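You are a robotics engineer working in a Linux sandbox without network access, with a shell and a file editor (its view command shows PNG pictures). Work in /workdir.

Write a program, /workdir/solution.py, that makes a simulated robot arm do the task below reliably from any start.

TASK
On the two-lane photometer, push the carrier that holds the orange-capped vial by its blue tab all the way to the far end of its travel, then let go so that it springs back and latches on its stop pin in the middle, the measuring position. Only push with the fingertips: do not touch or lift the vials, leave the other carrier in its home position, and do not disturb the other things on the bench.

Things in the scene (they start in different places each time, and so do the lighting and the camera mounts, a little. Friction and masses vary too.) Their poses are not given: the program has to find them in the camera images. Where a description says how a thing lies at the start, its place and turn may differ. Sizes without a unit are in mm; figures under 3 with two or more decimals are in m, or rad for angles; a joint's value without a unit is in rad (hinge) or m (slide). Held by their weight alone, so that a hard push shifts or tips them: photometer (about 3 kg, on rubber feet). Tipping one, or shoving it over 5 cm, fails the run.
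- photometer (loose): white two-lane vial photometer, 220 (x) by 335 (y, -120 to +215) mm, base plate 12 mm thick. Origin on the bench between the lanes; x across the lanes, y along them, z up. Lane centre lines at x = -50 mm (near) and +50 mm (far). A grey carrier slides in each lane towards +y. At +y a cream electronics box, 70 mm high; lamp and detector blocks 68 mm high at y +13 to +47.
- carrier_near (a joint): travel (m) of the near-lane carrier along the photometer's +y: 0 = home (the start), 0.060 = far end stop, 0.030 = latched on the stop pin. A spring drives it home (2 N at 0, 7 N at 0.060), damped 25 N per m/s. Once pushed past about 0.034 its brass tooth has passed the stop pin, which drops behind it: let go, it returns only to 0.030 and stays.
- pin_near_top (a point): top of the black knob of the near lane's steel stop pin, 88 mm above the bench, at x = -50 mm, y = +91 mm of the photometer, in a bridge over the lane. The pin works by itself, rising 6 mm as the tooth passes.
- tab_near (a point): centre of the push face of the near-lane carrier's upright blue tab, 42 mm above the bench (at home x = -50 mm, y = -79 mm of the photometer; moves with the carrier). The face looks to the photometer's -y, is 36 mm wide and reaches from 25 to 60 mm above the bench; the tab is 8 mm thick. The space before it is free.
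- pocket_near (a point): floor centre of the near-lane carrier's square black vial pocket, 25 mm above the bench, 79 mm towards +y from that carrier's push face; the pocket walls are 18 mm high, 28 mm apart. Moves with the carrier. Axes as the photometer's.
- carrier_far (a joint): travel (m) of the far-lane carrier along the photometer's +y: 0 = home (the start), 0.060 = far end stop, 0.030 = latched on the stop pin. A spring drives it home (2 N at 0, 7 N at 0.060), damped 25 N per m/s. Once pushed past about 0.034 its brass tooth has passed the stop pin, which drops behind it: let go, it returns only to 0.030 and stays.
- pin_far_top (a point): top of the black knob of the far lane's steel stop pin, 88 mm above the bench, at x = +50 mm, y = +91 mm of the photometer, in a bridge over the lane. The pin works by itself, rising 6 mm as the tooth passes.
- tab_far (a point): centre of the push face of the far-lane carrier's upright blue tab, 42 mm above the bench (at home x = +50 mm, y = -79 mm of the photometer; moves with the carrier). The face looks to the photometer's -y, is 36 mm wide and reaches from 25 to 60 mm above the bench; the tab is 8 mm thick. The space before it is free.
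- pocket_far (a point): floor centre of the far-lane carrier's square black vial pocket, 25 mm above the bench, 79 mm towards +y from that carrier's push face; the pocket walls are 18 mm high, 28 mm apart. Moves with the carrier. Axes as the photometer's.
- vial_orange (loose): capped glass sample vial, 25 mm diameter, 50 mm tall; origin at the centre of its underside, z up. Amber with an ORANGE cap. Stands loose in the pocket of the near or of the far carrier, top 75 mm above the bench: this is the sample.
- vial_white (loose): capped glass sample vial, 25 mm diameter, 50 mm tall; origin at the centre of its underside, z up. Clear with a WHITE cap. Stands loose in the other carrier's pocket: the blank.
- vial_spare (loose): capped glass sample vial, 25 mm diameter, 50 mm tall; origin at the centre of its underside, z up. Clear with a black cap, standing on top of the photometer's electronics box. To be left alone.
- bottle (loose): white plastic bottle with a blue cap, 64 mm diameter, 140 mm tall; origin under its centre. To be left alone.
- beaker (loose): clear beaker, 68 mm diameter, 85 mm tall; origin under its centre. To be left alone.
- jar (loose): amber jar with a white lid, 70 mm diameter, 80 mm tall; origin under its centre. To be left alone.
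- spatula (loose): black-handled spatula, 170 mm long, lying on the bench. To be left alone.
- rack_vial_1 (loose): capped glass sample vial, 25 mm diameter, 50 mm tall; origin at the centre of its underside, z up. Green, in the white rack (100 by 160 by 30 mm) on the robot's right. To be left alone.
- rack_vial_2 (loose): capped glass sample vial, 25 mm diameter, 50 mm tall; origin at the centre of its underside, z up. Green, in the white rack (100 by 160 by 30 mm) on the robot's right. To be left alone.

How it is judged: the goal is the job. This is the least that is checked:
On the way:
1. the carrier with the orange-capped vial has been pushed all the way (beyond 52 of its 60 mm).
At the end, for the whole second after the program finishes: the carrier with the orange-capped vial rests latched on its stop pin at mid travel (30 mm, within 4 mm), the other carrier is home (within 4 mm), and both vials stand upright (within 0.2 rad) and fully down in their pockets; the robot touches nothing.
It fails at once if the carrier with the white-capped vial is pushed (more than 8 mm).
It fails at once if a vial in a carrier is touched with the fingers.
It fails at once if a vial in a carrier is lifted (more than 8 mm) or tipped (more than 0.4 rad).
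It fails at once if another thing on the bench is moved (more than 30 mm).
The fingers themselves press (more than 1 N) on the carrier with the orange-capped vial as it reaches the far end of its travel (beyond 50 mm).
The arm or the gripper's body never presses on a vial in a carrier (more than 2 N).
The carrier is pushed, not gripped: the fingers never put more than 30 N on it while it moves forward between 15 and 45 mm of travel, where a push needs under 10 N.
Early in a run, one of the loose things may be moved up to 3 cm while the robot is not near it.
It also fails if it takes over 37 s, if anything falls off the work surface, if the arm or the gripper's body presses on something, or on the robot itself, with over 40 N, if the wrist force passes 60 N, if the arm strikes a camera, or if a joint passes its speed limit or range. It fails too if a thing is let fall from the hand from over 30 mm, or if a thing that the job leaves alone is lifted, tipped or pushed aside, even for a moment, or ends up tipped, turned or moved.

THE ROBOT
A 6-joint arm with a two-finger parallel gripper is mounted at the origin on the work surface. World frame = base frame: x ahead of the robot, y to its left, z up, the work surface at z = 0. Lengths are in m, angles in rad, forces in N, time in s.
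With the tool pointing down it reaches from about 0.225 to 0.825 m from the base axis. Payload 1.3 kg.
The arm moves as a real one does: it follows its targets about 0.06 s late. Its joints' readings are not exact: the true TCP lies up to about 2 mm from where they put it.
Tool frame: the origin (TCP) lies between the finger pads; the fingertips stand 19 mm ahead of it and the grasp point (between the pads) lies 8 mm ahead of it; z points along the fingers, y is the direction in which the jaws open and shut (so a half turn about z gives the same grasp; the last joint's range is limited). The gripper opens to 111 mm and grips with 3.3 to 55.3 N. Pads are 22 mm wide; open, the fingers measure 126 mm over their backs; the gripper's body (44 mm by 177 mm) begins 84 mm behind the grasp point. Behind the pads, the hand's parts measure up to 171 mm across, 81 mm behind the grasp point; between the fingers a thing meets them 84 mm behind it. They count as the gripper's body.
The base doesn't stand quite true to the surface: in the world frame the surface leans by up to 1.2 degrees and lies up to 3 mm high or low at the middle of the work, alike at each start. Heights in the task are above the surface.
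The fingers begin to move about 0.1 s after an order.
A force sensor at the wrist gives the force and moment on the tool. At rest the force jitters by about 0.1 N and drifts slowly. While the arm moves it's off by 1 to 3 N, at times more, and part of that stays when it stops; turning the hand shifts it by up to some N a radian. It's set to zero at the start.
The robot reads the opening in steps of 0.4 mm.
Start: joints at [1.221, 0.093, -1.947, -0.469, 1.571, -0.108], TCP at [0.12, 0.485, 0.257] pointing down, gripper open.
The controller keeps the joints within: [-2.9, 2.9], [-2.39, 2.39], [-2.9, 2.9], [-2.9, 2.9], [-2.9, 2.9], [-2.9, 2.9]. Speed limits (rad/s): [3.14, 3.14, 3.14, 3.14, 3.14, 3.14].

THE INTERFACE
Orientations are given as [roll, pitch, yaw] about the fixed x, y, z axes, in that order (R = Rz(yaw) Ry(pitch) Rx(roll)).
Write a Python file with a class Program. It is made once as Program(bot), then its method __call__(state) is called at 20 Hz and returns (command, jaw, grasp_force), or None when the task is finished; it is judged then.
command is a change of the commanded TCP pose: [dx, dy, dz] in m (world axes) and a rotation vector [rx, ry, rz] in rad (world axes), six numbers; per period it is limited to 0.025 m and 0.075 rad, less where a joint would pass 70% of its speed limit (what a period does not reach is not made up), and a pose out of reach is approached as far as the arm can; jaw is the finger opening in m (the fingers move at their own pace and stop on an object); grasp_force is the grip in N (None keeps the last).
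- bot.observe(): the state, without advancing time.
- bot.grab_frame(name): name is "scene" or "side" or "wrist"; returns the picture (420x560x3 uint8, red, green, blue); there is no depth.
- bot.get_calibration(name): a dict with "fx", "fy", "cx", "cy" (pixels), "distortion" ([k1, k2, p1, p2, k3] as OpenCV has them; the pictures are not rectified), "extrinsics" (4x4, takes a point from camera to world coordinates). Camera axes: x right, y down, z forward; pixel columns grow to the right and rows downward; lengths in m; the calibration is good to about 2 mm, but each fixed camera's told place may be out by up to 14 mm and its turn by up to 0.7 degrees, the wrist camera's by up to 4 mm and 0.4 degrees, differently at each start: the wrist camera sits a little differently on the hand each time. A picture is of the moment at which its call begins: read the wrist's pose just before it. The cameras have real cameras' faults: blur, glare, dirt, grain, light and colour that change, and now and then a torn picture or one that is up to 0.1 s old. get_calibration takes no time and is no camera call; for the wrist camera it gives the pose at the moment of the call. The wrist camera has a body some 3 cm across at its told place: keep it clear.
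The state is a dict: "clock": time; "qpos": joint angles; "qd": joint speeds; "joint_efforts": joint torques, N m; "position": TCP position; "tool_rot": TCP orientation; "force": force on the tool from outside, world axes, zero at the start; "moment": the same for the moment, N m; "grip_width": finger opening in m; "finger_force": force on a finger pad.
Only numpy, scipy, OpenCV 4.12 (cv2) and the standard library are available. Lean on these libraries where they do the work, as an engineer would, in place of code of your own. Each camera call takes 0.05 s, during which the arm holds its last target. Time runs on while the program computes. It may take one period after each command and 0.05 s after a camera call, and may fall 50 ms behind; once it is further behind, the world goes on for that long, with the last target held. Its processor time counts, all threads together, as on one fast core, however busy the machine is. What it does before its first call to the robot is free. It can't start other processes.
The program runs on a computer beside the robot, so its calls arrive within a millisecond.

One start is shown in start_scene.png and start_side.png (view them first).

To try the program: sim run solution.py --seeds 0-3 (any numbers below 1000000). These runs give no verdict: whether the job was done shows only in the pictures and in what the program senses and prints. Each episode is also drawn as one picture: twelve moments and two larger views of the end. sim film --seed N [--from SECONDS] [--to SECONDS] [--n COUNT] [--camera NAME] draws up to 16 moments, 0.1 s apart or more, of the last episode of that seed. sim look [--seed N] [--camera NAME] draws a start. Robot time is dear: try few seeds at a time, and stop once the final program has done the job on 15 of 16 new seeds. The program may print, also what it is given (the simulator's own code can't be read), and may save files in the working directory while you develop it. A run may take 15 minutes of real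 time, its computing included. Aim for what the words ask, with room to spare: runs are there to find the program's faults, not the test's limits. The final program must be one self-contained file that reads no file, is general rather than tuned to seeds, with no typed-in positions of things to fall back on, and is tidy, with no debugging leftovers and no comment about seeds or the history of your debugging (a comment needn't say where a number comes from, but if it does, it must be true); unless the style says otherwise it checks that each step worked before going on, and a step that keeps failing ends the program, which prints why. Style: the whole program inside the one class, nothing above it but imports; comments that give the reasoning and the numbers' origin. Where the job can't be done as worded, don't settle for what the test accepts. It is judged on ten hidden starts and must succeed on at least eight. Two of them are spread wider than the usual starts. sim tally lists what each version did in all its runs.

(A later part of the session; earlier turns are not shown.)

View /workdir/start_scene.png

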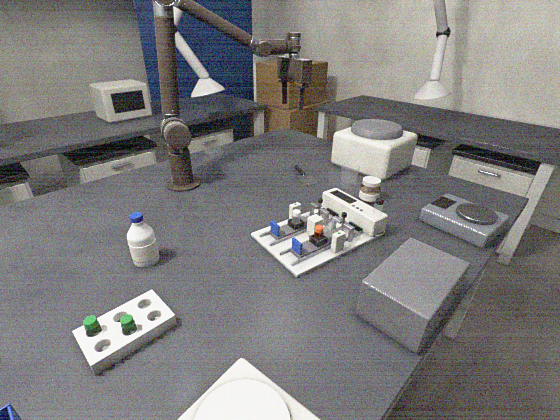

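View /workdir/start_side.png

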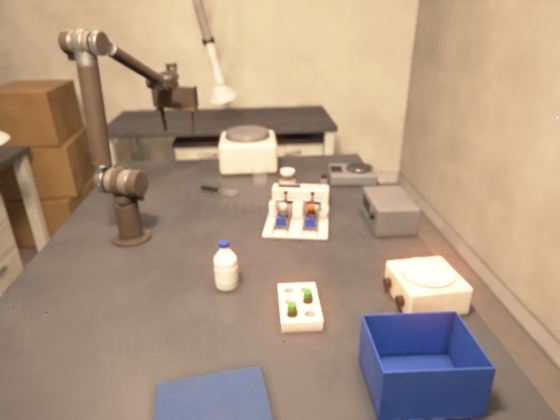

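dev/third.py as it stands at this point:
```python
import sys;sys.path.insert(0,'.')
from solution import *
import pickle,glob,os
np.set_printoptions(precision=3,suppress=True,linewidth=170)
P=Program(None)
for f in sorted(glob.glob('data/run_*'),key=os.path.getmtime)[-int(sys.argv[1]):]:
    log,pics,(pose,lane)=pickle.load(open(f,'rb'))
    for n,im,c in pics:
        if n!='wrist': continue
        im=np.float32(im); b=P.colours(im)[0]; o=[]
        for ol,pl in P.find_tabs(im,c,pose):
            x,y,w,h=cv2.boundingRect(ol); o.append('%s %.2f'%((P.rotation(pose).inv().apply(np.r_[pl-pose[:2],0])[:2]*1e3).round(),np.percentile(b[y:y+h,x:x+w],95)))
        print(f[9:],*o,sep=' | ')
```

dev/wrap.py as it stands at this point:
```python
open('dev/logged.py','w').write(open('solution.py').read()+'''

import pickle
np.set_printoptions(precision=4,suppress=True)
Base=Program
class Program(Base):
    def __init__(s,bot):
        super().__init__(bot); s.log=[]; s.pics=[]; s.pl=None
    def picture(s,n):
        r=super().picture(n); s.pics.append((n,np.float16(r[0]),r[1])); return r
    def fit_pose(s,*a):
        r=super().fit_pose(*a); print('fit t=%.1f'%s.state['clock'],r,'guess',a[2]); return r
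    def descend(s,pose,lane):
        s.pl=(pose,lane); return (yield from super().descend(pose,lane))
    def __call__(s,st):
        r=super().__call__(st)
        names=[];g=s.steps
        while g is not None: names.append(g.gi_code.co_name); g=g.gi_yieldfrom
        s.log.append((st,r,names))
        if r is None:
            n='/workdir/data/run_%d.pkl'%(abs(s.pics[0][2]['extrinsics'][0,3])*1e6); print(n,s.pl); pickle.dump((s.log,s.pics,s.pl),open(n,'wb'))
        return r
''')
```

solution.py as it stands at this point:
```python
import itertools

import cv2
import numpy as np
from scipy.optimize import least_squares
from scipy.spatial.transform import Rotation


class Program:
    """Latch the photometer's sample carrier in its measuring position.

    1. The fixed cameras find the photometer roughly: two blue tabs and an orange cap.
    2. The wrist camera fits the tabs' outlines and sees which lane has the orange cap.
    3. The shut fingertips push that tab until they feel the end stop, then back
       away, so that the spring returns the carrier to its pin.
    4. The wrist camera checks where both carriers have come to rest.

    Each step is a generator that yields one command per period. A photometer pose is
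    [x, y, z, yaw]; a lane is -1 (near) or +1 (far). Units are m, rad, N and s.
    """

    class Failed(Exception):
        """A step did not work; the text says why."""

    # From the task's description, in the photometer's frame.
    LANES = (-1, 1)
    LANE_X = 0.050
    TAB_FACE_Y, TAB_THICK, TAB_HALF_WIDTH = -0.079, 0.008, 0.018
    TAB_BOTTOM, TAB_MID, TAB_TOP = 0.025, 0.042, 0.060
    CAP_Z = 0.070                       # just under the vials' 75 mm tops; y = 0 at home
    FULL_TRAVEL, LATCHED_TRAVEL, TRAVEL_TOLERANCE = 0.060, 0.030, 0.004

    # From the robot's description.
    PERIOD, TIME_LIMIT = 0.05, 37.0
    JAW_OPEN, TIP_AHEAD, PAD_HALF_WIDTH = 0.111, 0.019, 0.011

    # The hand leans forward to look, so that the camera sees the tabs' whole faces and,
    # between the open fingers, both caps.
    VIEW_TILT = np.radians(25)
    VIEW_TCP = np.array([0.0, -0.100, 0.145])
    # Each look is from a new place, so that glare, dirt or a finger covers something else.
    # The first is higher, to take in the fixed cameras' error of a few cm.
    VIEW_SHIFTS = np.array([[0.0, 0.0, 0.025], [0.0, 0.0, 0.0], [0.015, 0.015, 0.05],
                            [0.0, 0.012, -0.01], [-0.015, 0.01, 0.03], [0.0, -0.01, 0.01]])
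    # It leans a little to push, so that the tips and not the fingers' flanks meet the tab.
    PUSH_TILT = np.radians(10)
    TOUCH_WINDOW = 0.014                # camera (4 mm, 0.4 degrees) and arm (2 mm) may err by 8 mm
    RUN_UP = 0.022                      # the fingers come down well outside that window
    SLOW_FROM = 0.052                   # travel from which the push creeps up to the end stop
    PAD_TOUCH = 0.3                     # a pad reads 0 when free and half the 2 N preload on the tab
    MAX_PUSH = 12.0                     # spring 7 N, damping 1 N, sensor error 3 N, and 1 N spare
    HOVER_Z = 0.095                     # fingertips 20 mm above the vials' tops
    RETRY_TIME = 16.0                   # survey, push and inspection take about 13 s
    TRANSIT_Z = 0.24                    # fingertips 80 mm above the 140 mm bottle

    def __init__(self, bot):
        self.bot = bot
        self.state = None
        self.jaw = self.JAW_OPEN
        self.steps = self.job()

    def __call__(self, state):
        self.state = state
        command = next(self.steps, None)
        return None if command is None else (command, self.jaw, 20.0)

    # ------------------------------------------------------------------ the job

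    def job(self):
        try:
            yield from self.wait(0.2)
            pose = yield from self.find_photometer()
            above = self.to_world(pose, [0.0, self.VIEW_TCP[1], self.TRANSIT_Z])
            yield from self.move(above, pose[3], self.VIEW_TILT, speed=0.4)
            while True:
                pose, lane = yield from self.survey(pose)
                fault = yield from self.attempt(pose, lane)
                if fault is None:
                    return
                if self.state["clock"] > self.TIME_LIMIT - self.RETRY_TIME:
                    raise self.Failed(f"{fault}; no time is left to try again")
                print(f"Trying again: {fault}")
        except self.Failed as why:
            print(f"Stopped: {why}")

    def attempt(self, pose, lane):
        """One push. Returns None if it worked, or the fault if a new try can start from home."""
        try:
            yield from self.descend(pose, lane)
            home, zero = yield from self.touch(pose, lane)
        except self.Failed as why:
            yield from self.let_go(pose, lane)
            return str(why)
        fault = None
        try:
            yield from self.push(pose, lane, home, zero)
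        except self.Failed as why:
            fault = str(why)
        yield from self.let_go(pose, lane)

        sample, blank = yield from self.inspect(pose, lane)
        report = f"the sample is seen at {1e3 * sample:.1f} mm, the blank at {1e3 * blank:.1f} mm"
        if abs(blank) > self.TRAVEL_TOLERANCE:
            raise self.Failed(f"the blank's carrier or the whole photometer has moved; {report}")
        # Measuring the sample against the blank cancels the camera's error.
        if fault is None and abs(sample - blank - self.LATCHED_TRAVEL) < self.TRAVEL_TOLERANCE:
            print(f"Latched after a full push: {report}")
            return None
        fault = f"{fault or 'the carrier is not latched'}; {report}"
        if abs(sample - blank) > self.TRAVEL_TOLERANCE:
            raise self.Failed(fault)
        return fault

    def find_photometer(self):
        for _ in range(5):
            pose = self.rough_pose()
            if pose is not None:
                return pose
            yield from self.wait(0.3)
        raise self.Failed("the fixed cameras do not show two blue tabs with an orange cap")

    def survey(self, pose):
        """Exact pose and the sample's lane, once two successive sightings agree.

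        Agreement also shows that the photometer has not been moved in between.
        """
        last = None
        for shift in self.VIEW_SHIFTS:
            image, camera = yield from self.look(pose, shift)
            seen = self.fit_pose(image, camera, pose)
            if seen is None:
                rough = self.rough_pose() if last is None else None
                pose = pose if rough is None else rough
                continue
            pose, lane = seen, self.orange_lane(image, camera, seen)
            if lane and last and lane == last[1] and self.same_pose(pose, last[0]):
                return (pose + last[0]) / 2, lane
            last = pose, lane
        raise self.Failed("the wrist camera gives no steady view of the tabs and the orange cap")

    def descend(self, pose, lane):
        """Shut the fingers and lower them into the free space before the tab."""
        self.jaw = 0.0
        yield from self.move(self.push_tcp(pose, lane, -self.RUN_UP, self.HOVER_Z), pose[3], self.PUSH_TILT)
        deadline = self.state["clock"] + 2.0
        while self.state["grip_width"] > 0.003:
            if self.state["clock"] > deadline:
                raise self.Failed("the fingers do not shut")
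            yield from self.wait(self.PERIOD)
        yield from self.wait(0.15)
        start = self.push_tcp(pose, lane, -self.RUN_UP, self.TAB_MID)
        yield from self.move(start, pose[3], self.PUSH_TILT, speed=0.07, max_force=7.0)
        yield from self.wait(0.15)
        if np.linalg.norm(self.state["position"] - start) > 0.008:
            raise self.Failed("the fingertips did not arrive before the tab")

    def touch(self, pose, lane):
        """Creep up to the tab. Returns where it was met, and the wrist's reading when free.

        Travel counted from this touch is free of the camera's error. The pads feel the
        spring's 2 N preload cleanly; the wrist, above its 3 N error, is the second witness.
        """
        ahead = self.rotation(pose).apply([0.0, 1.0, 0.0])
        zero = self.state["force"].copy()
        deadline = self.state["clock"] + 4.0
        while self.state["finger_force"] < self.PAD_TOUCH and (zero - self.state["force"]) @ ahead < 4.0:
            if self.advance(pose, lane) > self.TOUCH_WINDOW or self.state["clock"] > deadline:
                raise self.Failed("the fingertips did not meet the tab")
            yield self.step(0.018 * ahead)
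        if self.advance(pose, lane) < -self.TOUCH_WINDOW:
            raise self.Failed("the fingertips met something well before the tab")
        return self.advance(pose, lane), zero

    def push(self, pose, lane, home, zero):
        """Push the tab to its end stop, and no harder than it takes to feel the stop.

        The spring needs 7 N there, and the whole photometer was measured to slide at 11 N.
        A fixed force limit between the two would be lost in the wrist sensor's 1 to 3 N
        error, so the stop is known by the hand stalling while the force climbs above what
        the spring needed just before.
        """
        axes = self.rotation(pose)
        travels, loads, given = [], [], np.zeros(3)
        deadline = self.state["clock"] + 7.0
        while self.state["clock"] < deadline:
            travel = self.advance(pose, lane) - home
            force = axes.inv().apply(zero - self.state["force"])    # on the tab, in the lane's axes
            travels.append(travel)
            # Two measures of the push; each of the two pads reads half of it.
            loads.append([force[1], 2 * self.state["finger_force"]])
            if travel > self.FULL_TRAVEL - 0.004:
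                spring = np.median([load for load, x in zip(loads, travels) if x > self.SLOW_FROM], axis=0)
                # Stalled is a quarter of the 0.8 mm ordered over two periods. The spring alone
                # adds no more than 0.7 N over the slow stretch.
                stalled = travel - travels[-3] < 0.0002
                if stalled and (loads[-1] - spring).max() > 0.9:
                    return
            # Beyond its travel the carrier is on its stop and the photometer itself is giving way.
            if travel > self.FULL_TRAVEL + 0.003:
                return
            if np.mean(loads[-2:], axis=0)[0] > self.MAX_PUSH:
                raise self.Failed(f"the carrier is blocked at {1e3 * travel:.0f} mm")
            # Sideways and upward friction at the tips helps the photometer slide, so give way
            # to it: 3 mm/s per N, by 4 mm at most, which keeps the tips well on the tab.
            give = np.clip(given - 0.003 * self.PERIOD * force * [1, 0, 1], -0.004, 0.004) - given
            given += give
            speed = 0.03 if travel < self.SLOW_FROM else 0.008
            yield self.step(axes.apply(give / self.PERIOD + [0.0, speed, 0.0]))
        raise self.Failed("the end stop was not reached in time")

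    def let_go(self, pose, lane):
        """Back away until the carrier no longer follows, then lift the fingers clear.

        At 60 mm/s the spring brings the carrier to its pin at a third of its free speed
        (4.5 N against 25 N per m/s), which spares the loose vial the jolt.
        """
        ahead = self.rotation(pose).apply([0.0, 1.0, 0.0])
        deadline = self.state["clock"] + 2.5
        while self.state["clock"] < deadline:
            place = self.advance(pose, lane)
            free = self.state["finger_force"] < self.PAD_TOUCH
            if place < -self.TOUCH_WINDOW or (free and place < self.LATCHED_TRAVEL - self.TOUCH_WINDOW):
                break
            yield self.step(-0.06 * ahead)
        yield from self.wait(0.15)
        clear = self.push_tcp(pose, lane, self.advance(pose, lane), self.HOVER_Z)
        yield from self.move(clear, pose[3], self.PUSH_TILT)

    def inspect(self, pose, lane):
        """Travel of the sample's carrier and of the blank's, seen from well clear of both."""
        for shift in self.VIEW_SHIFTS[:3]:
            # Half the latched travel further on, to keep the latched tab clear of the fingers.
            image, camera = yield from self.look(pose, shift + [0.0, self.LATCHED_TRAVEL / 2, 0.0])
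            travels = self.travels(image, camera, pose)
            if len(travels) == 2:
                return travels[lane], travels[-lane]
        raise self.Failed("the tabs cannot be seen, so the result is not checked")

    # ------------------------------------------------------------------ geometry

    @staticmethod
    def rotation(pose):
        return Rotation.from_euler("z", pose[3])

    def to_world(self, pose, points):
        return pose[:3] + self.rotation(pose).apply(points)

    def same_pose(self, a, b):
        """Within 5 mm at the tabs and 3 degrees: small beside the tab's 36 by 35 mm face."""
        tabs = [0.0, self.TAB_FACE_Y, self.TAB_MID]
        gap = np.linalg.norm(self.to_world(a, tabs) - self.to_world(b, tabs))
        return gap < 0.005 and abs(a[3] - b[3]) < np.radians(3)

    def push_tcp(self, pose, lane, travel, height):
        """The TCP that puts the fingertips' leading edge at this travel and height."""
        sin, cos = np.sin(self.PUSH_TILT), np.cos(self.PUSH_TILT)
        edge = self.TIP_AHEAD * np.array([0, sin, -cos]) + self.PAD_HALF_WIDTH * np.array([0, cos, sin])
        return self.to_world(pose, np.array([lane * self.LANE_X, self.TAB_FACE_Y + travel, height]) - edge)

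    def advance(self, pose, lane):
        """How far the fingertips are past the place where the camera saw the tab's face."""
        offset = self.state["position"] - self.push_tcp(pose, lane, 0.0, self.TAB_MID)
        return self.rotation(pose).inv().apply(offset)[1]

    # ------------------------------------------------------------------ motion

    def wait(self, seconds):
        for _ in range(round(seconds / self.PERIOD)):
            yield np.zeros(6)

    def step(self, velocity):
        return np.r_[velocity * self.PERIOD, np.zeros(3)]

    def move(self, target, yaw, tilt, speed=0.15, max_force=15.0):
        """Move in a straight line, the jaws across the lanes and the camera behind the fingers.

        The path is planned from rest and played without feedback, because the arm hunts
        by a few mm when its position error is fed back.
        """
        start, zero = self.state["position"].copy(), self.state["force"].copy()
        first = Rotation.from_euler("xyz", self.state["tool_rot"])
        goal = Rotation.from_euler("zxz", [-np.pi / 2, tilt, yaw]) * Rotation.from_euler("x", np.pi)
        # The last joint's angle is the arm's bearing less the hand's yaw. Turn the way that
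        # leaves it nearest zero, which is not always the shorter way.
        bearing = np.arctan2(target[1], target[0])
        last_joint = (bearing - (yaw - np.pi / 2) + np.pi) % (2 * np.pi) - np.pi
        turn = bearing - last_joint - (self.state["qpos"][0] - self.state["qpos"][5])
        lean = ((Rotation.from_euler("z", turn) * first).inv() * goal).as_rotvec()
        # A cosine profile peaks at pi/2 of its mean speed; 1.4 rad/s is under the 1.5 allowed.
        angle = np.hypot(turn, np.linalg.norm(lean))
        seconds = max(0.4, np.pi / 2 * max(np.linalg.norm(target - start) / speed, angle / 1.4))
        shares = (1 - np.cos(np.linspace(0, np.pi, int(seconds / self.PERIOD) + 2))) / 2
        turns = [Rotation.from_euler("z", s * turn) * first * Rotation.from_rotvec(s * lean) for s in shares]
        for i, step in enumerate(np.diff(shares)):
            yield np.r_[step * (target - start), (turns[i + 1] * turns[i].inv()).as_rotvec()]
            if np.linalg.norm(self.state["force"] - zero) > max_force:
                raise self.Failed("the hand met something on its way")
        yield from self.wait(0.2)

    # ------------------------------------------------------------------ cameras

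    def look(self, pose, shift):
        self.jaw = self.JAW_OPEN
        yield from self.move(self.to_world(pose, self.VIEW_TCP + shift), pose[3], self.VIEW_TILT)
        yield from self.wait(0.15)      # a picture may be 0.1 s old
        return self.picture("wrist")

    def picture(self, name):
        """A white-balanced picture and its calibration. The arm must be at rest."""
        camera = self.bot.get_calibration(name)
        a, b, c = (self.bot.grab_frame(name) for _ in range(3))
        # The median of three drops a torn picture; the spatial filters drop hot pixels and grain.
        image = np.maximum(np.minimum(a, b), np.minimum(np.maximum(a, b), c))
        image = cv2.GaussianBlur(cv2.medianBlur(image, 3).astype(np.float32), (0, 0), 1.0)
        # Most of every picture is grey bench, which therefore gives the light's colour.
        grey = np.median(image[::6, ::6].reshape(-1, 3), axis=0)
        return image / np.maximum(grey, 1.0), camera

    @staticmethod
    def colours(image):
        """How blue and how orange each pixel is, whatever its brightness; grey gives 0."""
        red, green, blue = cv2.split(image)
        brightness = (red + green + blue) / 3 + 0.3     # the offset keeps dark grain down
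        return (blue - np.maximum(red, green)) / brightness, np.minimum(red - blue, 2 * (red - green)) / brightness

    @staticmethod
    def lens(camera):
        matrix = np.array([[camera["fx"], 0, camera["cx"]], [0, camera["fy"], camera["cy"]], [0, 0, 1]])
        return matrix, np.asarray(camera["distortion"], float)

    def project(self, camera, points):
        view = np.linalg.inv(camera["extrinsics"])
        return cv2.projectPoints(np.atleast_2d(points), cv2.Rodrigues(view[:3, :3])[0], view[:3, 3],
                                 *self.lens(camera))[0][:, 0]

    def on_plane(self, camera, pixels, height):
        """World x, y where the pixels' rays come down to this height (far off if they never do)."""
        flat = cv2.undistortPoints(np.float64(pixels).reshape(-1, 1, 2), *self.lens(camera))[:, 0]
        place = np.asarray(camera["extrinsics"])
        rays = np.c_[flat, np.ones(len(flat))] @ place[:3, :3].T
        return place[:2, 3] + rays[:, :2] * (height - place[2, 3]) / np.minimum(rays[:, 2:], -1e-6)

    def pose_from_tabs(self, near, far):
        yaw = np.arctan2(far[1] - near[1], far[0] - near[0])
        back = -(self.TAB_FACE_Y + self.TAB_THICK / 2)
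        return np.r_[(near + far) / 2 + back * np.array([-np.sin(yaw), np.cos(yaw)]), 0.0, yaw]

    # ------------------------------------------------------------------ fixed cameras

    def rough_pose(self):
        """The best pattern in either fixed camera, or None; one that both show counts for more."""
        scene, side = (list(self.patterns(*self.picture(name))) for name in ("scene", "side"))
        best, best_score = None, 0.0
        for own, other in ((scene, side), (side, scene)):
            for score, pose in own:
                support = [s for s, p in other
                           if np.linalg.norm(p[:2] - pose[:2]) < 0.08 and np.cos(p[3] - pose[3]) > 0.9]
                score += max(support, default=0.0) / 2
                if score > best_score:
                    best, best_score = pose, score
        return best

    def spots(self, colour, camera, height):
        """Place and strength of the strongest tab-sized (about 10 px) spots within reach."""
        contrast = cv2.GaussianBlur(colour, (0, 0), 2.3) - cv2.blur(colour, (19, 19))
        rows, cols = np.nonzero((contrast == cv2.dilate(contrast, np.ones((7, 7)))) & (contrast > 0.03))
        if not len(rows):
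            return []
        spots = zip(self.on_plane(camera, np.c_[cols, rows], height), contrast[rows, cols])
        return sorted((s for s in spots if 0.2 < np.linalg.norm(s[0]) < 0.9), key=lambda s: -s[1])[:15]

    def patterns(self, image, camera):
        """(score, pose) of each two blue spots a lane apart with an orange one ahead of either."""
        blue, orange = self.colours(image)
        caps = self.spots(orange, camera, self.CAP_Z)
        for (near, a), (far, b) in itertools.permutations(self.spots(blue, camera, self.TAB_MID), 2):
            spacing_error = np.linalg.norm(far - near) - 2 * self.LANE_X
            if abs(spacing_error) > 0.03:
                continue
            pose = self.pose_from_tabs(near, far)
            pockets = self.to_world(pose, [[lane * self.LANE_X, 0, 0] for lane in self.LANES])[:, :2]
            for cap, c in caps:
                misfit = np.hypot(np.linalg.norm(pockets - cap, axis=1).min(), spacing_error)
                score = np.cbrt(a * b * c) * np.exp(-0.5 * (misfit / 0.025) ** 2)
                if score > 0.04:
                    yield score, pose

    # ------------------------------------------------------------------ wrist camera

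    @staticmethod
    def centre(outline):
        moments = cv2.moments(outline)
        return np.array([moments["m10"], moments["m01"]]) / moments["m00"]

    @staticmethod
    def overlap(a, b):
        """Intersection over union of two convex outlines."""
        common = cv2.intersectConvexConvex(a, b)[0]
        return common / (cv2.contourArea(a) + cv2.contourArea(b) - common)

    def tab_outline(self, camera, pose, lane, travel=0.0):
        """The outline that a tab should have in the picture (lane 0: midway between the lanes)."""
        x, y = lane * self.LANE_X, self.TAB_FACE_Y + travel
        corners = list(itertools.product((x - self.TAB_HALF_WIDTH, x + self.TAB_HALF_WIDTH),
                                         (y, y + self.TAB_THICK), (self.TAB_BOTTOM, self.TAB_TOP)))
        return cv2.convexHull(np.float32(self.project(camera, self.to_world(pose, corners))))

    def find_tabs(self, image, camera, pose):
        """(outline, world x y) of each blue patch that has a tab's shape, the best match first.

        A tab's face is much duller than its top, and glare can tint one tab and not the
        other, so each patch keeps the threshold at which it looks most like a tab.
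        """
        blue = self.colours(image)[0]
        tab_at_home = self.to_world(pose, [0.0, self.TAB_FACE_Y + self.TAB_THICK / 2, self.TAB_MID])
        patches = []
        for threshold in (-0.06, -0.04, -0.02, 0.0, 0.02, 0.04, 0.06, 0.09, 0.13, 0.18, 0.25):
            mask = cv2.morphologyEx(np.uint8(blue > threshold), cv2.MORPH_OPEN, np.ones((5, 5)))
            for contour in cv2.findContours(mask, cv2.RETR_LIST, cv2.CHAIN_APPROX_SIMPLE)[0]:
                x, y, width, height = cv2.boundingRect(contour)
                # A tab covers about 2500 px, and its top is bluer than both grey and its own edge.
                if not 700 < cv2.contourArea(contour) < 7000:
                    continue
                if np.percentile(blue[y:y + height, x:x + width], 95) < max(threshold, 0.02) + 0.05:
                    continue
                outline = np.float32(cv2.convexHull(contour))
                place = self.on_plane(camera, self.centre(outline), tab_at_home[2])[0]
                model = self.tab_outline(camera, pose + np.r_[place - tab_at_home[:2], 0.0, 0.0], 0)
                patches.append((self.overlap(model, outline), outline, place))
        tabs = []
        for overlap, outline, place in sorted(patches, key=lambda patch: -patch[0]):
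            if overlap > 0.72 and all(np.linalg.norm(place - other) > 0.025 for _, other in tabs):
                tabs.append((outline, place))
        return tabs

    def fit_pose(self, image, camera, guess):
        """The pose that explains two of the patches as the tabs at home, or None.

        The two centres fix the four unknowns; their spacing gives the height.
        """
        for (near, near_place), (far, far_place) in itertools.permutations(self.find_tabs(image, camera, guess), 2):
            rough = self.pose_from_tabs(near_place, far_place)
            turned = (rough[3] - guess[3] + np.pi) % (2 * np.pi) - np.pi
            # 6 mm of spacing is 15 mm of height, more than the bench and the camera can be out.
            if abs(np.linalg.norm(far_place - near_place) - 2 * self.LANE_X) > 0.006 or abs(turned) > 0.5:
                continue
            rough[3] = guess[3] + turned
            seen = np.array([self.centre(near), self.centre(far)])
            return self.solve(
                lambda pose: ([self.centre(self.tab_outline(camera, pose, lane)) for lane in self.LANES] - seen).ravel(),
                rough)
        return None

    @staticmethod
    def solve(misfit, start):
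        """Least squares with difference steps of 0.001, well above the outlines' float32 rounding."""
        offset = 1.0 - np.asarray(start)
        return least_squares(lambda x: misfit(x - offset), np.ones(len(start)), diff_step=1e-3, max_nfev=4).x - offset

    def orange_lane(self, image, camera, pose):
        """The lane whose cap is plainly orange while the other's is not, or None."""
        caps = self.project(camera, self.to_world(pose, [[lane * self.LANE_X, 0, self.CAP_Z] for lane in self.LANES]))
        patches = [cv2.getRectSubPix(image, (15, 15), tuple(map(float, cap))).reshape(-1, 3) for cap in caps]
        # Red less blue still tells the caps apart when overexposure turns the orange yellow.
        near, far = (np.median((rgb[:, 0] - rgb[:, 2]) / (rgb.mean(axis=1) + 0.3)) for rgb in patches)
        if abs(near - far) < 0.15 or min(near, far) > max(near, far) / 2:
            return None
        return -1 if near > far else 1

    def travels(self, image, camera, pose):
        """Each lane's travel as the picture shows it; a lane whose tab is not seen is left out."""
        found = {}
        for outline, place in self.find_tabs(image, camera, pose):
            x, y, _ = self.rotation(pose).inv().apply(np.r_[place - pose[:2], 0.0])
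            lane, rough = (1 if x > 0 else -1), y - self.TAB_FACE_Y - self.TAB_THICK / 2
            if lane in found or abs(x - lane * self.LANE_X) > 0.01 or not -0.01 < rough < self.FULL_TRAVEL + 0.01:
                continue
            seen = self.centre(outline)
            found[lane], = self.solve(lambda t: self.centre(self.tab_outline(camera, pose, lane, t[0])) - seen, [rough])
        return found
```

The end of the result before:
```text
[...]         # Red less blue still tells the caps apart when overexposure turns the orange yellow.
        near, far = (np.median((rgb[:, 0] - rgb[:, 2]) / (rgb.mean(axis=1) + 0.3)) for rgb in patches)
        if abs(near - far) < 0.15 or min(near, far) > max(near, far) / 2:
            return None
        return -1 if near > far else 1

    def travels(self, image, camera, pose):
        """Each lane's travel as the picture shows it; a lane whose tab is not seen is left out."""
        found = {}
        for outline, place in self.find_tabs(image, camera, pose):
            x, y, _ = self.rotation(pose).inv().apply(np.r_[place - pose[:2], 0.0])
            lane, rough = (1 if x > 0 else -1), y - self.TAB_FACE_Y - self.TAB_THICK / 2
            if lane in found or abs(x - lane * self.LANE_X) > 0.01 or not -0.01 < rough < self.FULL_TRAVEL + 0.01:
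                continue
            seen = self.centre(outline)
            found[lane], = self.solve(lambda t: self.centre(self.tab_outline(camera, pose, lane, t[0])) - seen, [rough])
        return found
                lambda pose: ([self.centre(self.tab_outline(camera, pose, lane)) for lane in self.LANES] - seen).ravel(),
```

```bash
cd /workdir; python3 - <<'E'
s=open('solution.py').read()
s=s.replace('''            return self.solve(
                lambda pose: ([self.centre(self.tab_outline(camera, pose, lane)) for lane in self.LANES] - seen).ravel(),
                rough)
''','''
            def misfit(pose):
                return ([self.centre(self.tab_outline(camera, pose, lane)) for lane in self.LANES] - seen).ravel()

            return self.solve(misfit, rough)
''')
s=s.replace("            yield from self.push(pose, lane, home, zero)","            stroke = yield from self.push(pose, lane, home, zero)")
s=s.replace('Latched after a full push: {report}','Latched after a push of {1e3 * stroke:.1f} mm: {report}')
s=s.replace("> 0.9:\n                    return\n","> 0.9:\n                    return travel\n").replace("+ 0.003:\n                return\n","+ 0.003:\n                return travel\n")
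s=s.replace('"""Push the tab to its end stop, and no harder than it takes to feel the stop.','"""Push the tab to its end stop, no harder than it takes to feel it. Returns the stroke.')
open('solution.py','w').write(s)
open('dev/fault.py','w').write(s+'''
Base=Program
class Program(Base):
    n=0
    def find_photometer(s):
        p=yield from super().find_photometer(); return p+[.035,-.035,0,.2]
    def fit_pose(s,*a):
        r=super().fit_pose(*a); print('fit t=%.1f'%s.state['clock'],r,'guess',a[2]); return r
    def survey(s,p):
        p,l=yield from super().survey(p); s.n+=1
        return (np.r_[s.to_world(p,[0,-.025,0]),p[3]] if s.n==1 else p),l
''')
E
python3 dev/third.py 6 | awk -F'|' '{print NF-1}' | xargs; sim run dev/fault.py --seeds 14
```

```text
2 2 2 2 2 2 2 2 2 2 2 2 2 2 2 2 2 2
seed 14: ran (25.55 s)
  peaks (forces smoothed over 0.04 s; joint_speed as a share of its limit): {'wrist_N': 8.21, 'joint_speed': 0.28}
  printed:
    fit t=5.0 [0.63455486 0.05868371 0.0009866  0.27364958] guess [0.65486165 0.03299822 0.         0.52828244]
    fit t=6.2 [0.6347755  0.05844482 0.0007146  0.26853199] guess [0.63455486 0.05868371 0.0009866  0.27364958]
    Trying again: the fingertips did not meet the tab
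    fit t=13.2 [0.63536482 0.05865775 0.00154456 0.26712683] guess [0.64135974 0.03447728 0.0008506  0.27109079]
    fit t=14.2 [0.63514063 0.05840963 0.00121611 0.26588801] guess [0.63536482 0.05865775 0.00154456 0.26712683]
    Latched after a push of 60.7 mm: the sample is seen at 30.0 mm, the blank at 0.5 mm
seed 14 drawn, picture: /workdir/pics/film_11_14.png
1 run
```

```bash
cd /workdir; sim run solution.py --seeds 200-203; sim run solution.py --seeds 204-207; sim tally | tail -4
```

```text
seed 200: ran (17.75 s)
  peaks (forces smoothed over 0.04 s; joint_speed as a share of its limit): {'wrist_N': 8.78, 'joint_speed': 0.24}
  printed:
    Latched after a push of 60.6 mm: the sample is seen at 30.3 mm, the blank at 0.4 mm
seed 201: ran (17.45 s)
  peaks (forces smoothed over 0.04 s; joint_speed as a share of its limit): {'wrist_N': 8.36, 'joint_speed': 0.29}
  printed:
    Latched after a push of 60.7 mm: the sample is seen at 29.9 mm, the blank at -0.1 mm
seed 202: ran (17.5 s)
  peaks (forces smoothed over 0.04 s; joint_speed as a share of its limit): {'wrist_N': 8.22, 'joint_speed': 0.33}
  printed:
    Latched after a push of 60.6 mm: the sample is seen at 28.6 mm, the blank at -1.4 mm
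seed 203: ran (17.6 s)
  peaks (forces smoothed over 0.04 s; joint_speed as a share of its limit): {'wrist_N': 8.11, 'joint_speed': 0.34}
  printed:
    Latched after a push of 60.6 mm: the sample is seen at 30.5 mm, the blank at 0.8 mm
seed 200 drawn, picture: /workdir/pics/film_15_200.png
seed 201 drawn, picture: /workdir/pics/film_15_201.png
seed 202 drawn, picture: /workdir/pics/film_15_202.png
seed 203 drawn, picture: /workdir/pics/film_15_203.png
4 run
seed 204: ran (17.65 s)
  peaks (forces smoothed over 0.04 s; joint_speed as a share of its limit): {'wrist_N': 8.57, 'joint_speed': 0.29}
  printed:
    Latched after a push of 60.6 mm: the sample is seen at 29.8 mm, the blank at 0.1 mm
seed 205: ran (17.8 s)
  peaks (forces smoothed over 0.04 s; joint_speed as a share of its limit): {'wrist_N': 8.37, 'joint_speed': 0.31}
  printed:
    Latched after a push of 60.6 mm: the sample is seen at 29.5 mm, the blank at 0.2 mm
seed 206: ran (18.05 s)
  peaks (forces smoothed over 0.04 s; joint_speed as a share of its limit): {'wrist_N': 8.2, 'joint_speed': 0.33}
  printed:
    Latched after a push of 60.6 mm: the sample is seen at 29.7 mm, the blank at -0.4 mm
seed 207: ran (17.9 s)
  peaks (forces smoothed over 0.04 s; joint_speed as a share of its limit): {'wrist_N': 8.1, 'joint_speed': 0.29}
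  printed:
    Latched after a push of 60.6 mm: the sample is seen at 30.1 mm, the blank at 0.1 mm
seed 204 drawn, picture: /workdir/pics/film_19_204.png
seed 205 drawn, picture: /workdir/pics/film_19_205.png
seed 206 drawn, picture: /workdir/pics/film_19_206.png
seed 207 drawn, picture: /workdir/pics/film_19_207.png
4 run
version 4, dev/logged.py: 1 runs, on seeds 10; peak wrist force 8 N, highest fall 0 mm, largest shift of a thing to be left alone 0 mm
version 5, dev/logged.py: 5 runs, on seeds 1,5-6,20-21; peak wrist force 9 N, highest fall 0 mm, largest shift of a thing to be left alone 0 mm
version 6, dev/fault.py: 1 runs, on seeds 14; peak wrist force 8 N, highest fall 0 mm, largest shift of a thing to be left alone 0 mm
version 7, solution.py as it stands: 8 runs, on seeds 200-207; peak wrist force 9 N, highest fall 0 mm, largest shift of a thing to be left alone 0 mm
```

```bash
cd /workdir; sim run solution.py --seeds 208-211 | grep -v drawn; sim run solution.py --seeds 212-215 | grep -v drawn; sim tally; python3 - <<'E'
import cv2,numpy as np,glob
ims=[cv2.resize(cv2.imread(glob.glob(f'pics/film_*_{s}.png')[0])[675:,:600],(480,360),interpolation=cv2.INTER_AREA) for s in range(200,216)]
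cv2.imwrite('pics/ends.png',np.vstack([np.hstack(ims[i:i+4]) for i in range(0,16,4)]))
E
sim film --seed 215 --from 8 --to 15.5 --n 16 --camera scene
```

View /workdir/pics/ends.png

```text
seed 208: ran (18.1 s)
  peaks (forces smoothed over 0.04 s; joint_speed as a share of its limit): {'wrist_N': 8.04, 'joint_speed': 0.25}
  printed:
    Latched after a push of 60.6 mm: the sample is seen at 30.3 mm, the blank at 0.3 mm
seed 209: ran (18.1 s)
  peaks (forces smoothed over 0.04 s; joint_speed as a share of its limit): {'wrist_N': 8.6, 'joint_speed': 0.3}
  printed:
    Latched after a push of 60.6 mm: the sample is seen at 30.4 mm, the blank at -0.1 mm
seed 210: ran (17.55 s)
  peaks (forces smoothed over 0.04 s; joint_speed as a share of its limit): {'wrist_N': 8.31, 'joint_speed': 0.31}
  printed:
    Latched after a push of 60.6 mm: the sample is seen at 29.7 mm, the blank at 0.1 mm
seed 211: ran (17.4 s)
  peaks (forces smoothed over 0.04 s; joint_speed as a share of its limit): {'wrist_N': 8.13, 'joint_speed': 0.29}
  printed:
    Latched after a push of 60.7 mm: the sample is seen at 29.6 mm, the blank at 0.3 mm
4 run
seed 212: ran (17.2 s)
  peaks (forces smoothed over 0.04 s; joint_speed as a share of its limit): {'wrist_N': 8.08, 'joint_speed': 0.29}
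  printed:
    Latched after a push of 60.6 mm: the sample is seen at 29.2 mm, the blank at -0.8 mm
seed 213: ran (17.7 s)
  peaks (forces smoothed over 0.04 s; joint_speed as a share of its limit): {'wrist_N': 8.13, 'joint_speed': 0.31}
  printed:
    Latched after a push of 60.6 mm: the sample is seen at 29.6 mm, the blank at 0.2 mm
seed 214: ran (17.8 s)
  peaks (forces smoothed over 0.04 s; joint_speed as a share of its limit): {'wrist_N': 8.02, 'joint_speed': 0.31}
  printed:
    Latched after a push of 60.6 mm: the sample is seen at 30.8 mm, the blank at 1.1 mm
seed 215: ran (17.42 s, 0.07 s of it while the program computed)
  peaks (forces smoothed over 0.04 s; joint_speed as a share of its limit): {'wrist_N': 8.53, 'joint_speed': 0.33}
  printed:
    Latched after a push of 60.6 mm: the sample is seen at 30.3 mm, the blank at 0.2 mm
4 run
version 1, dev/probe.py: 1 runs, on seeds 1; peak wrist force 0 N, highest fall 0 mm, largest shift of a thing to be left alone 0 mm
version 2, dev/collect.py: 2 runs, on seeds 1,10; peak wrist force 3 N, highest fall 0 mm, largest shift of a thing to be left alone 0 mm
version 3, dev/logged.py: 1 runs, on seeds 10; peak wrist force 13 N, highest fall 0 mm, largest shift of a thing to be left alone 15 mm
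version 4, dev/logged.py: 1 runs, on seeds 10; peak wrist force 8 N, highest fall 0 mm, largest shift of a thing to be left alone 0 mm
version 5, dev/logged.py: 5 runs, on seeds 1,5-6,20-21; peak wrist force 9 N, highest fall 0 mm, largest shift of a thing to be left alone 0 mm
version 6, dev/fault.py: 1 runs, on seeds 14; peak wrist force 8 N, highest fall 0 mm, largest shift of a thing to be left alone 0 mm
version 7, solution.py as it stands: 16 runs, on seeds 200-215; peak wrist force 9 N, highest fall 0 mm, largest shift of a thing to be left alone 0 mm
picture: /workdir/pics/part_1_215.png
```

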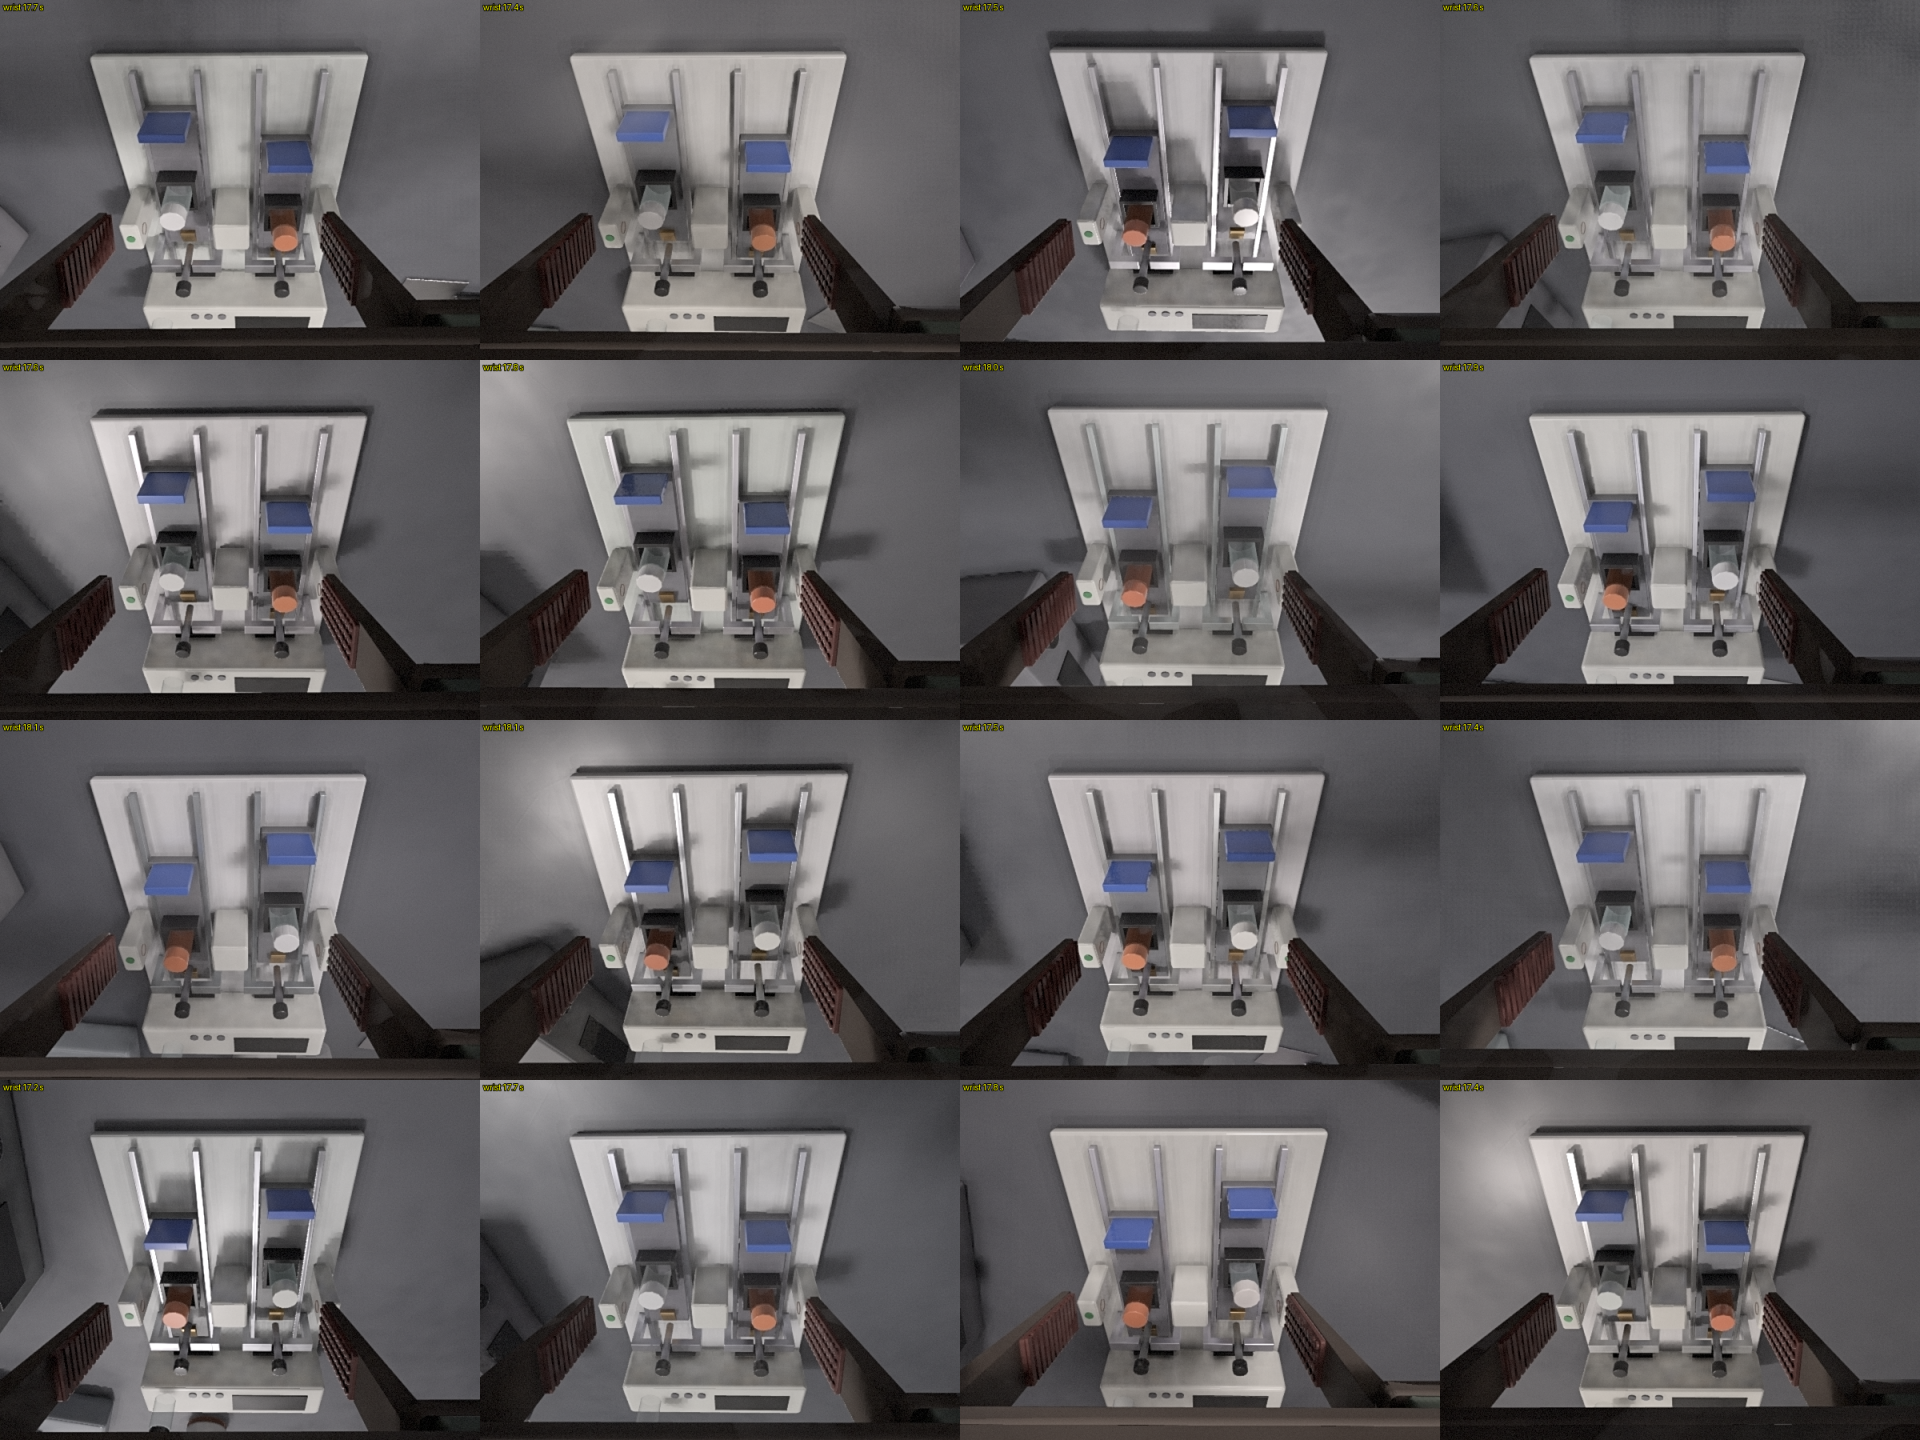

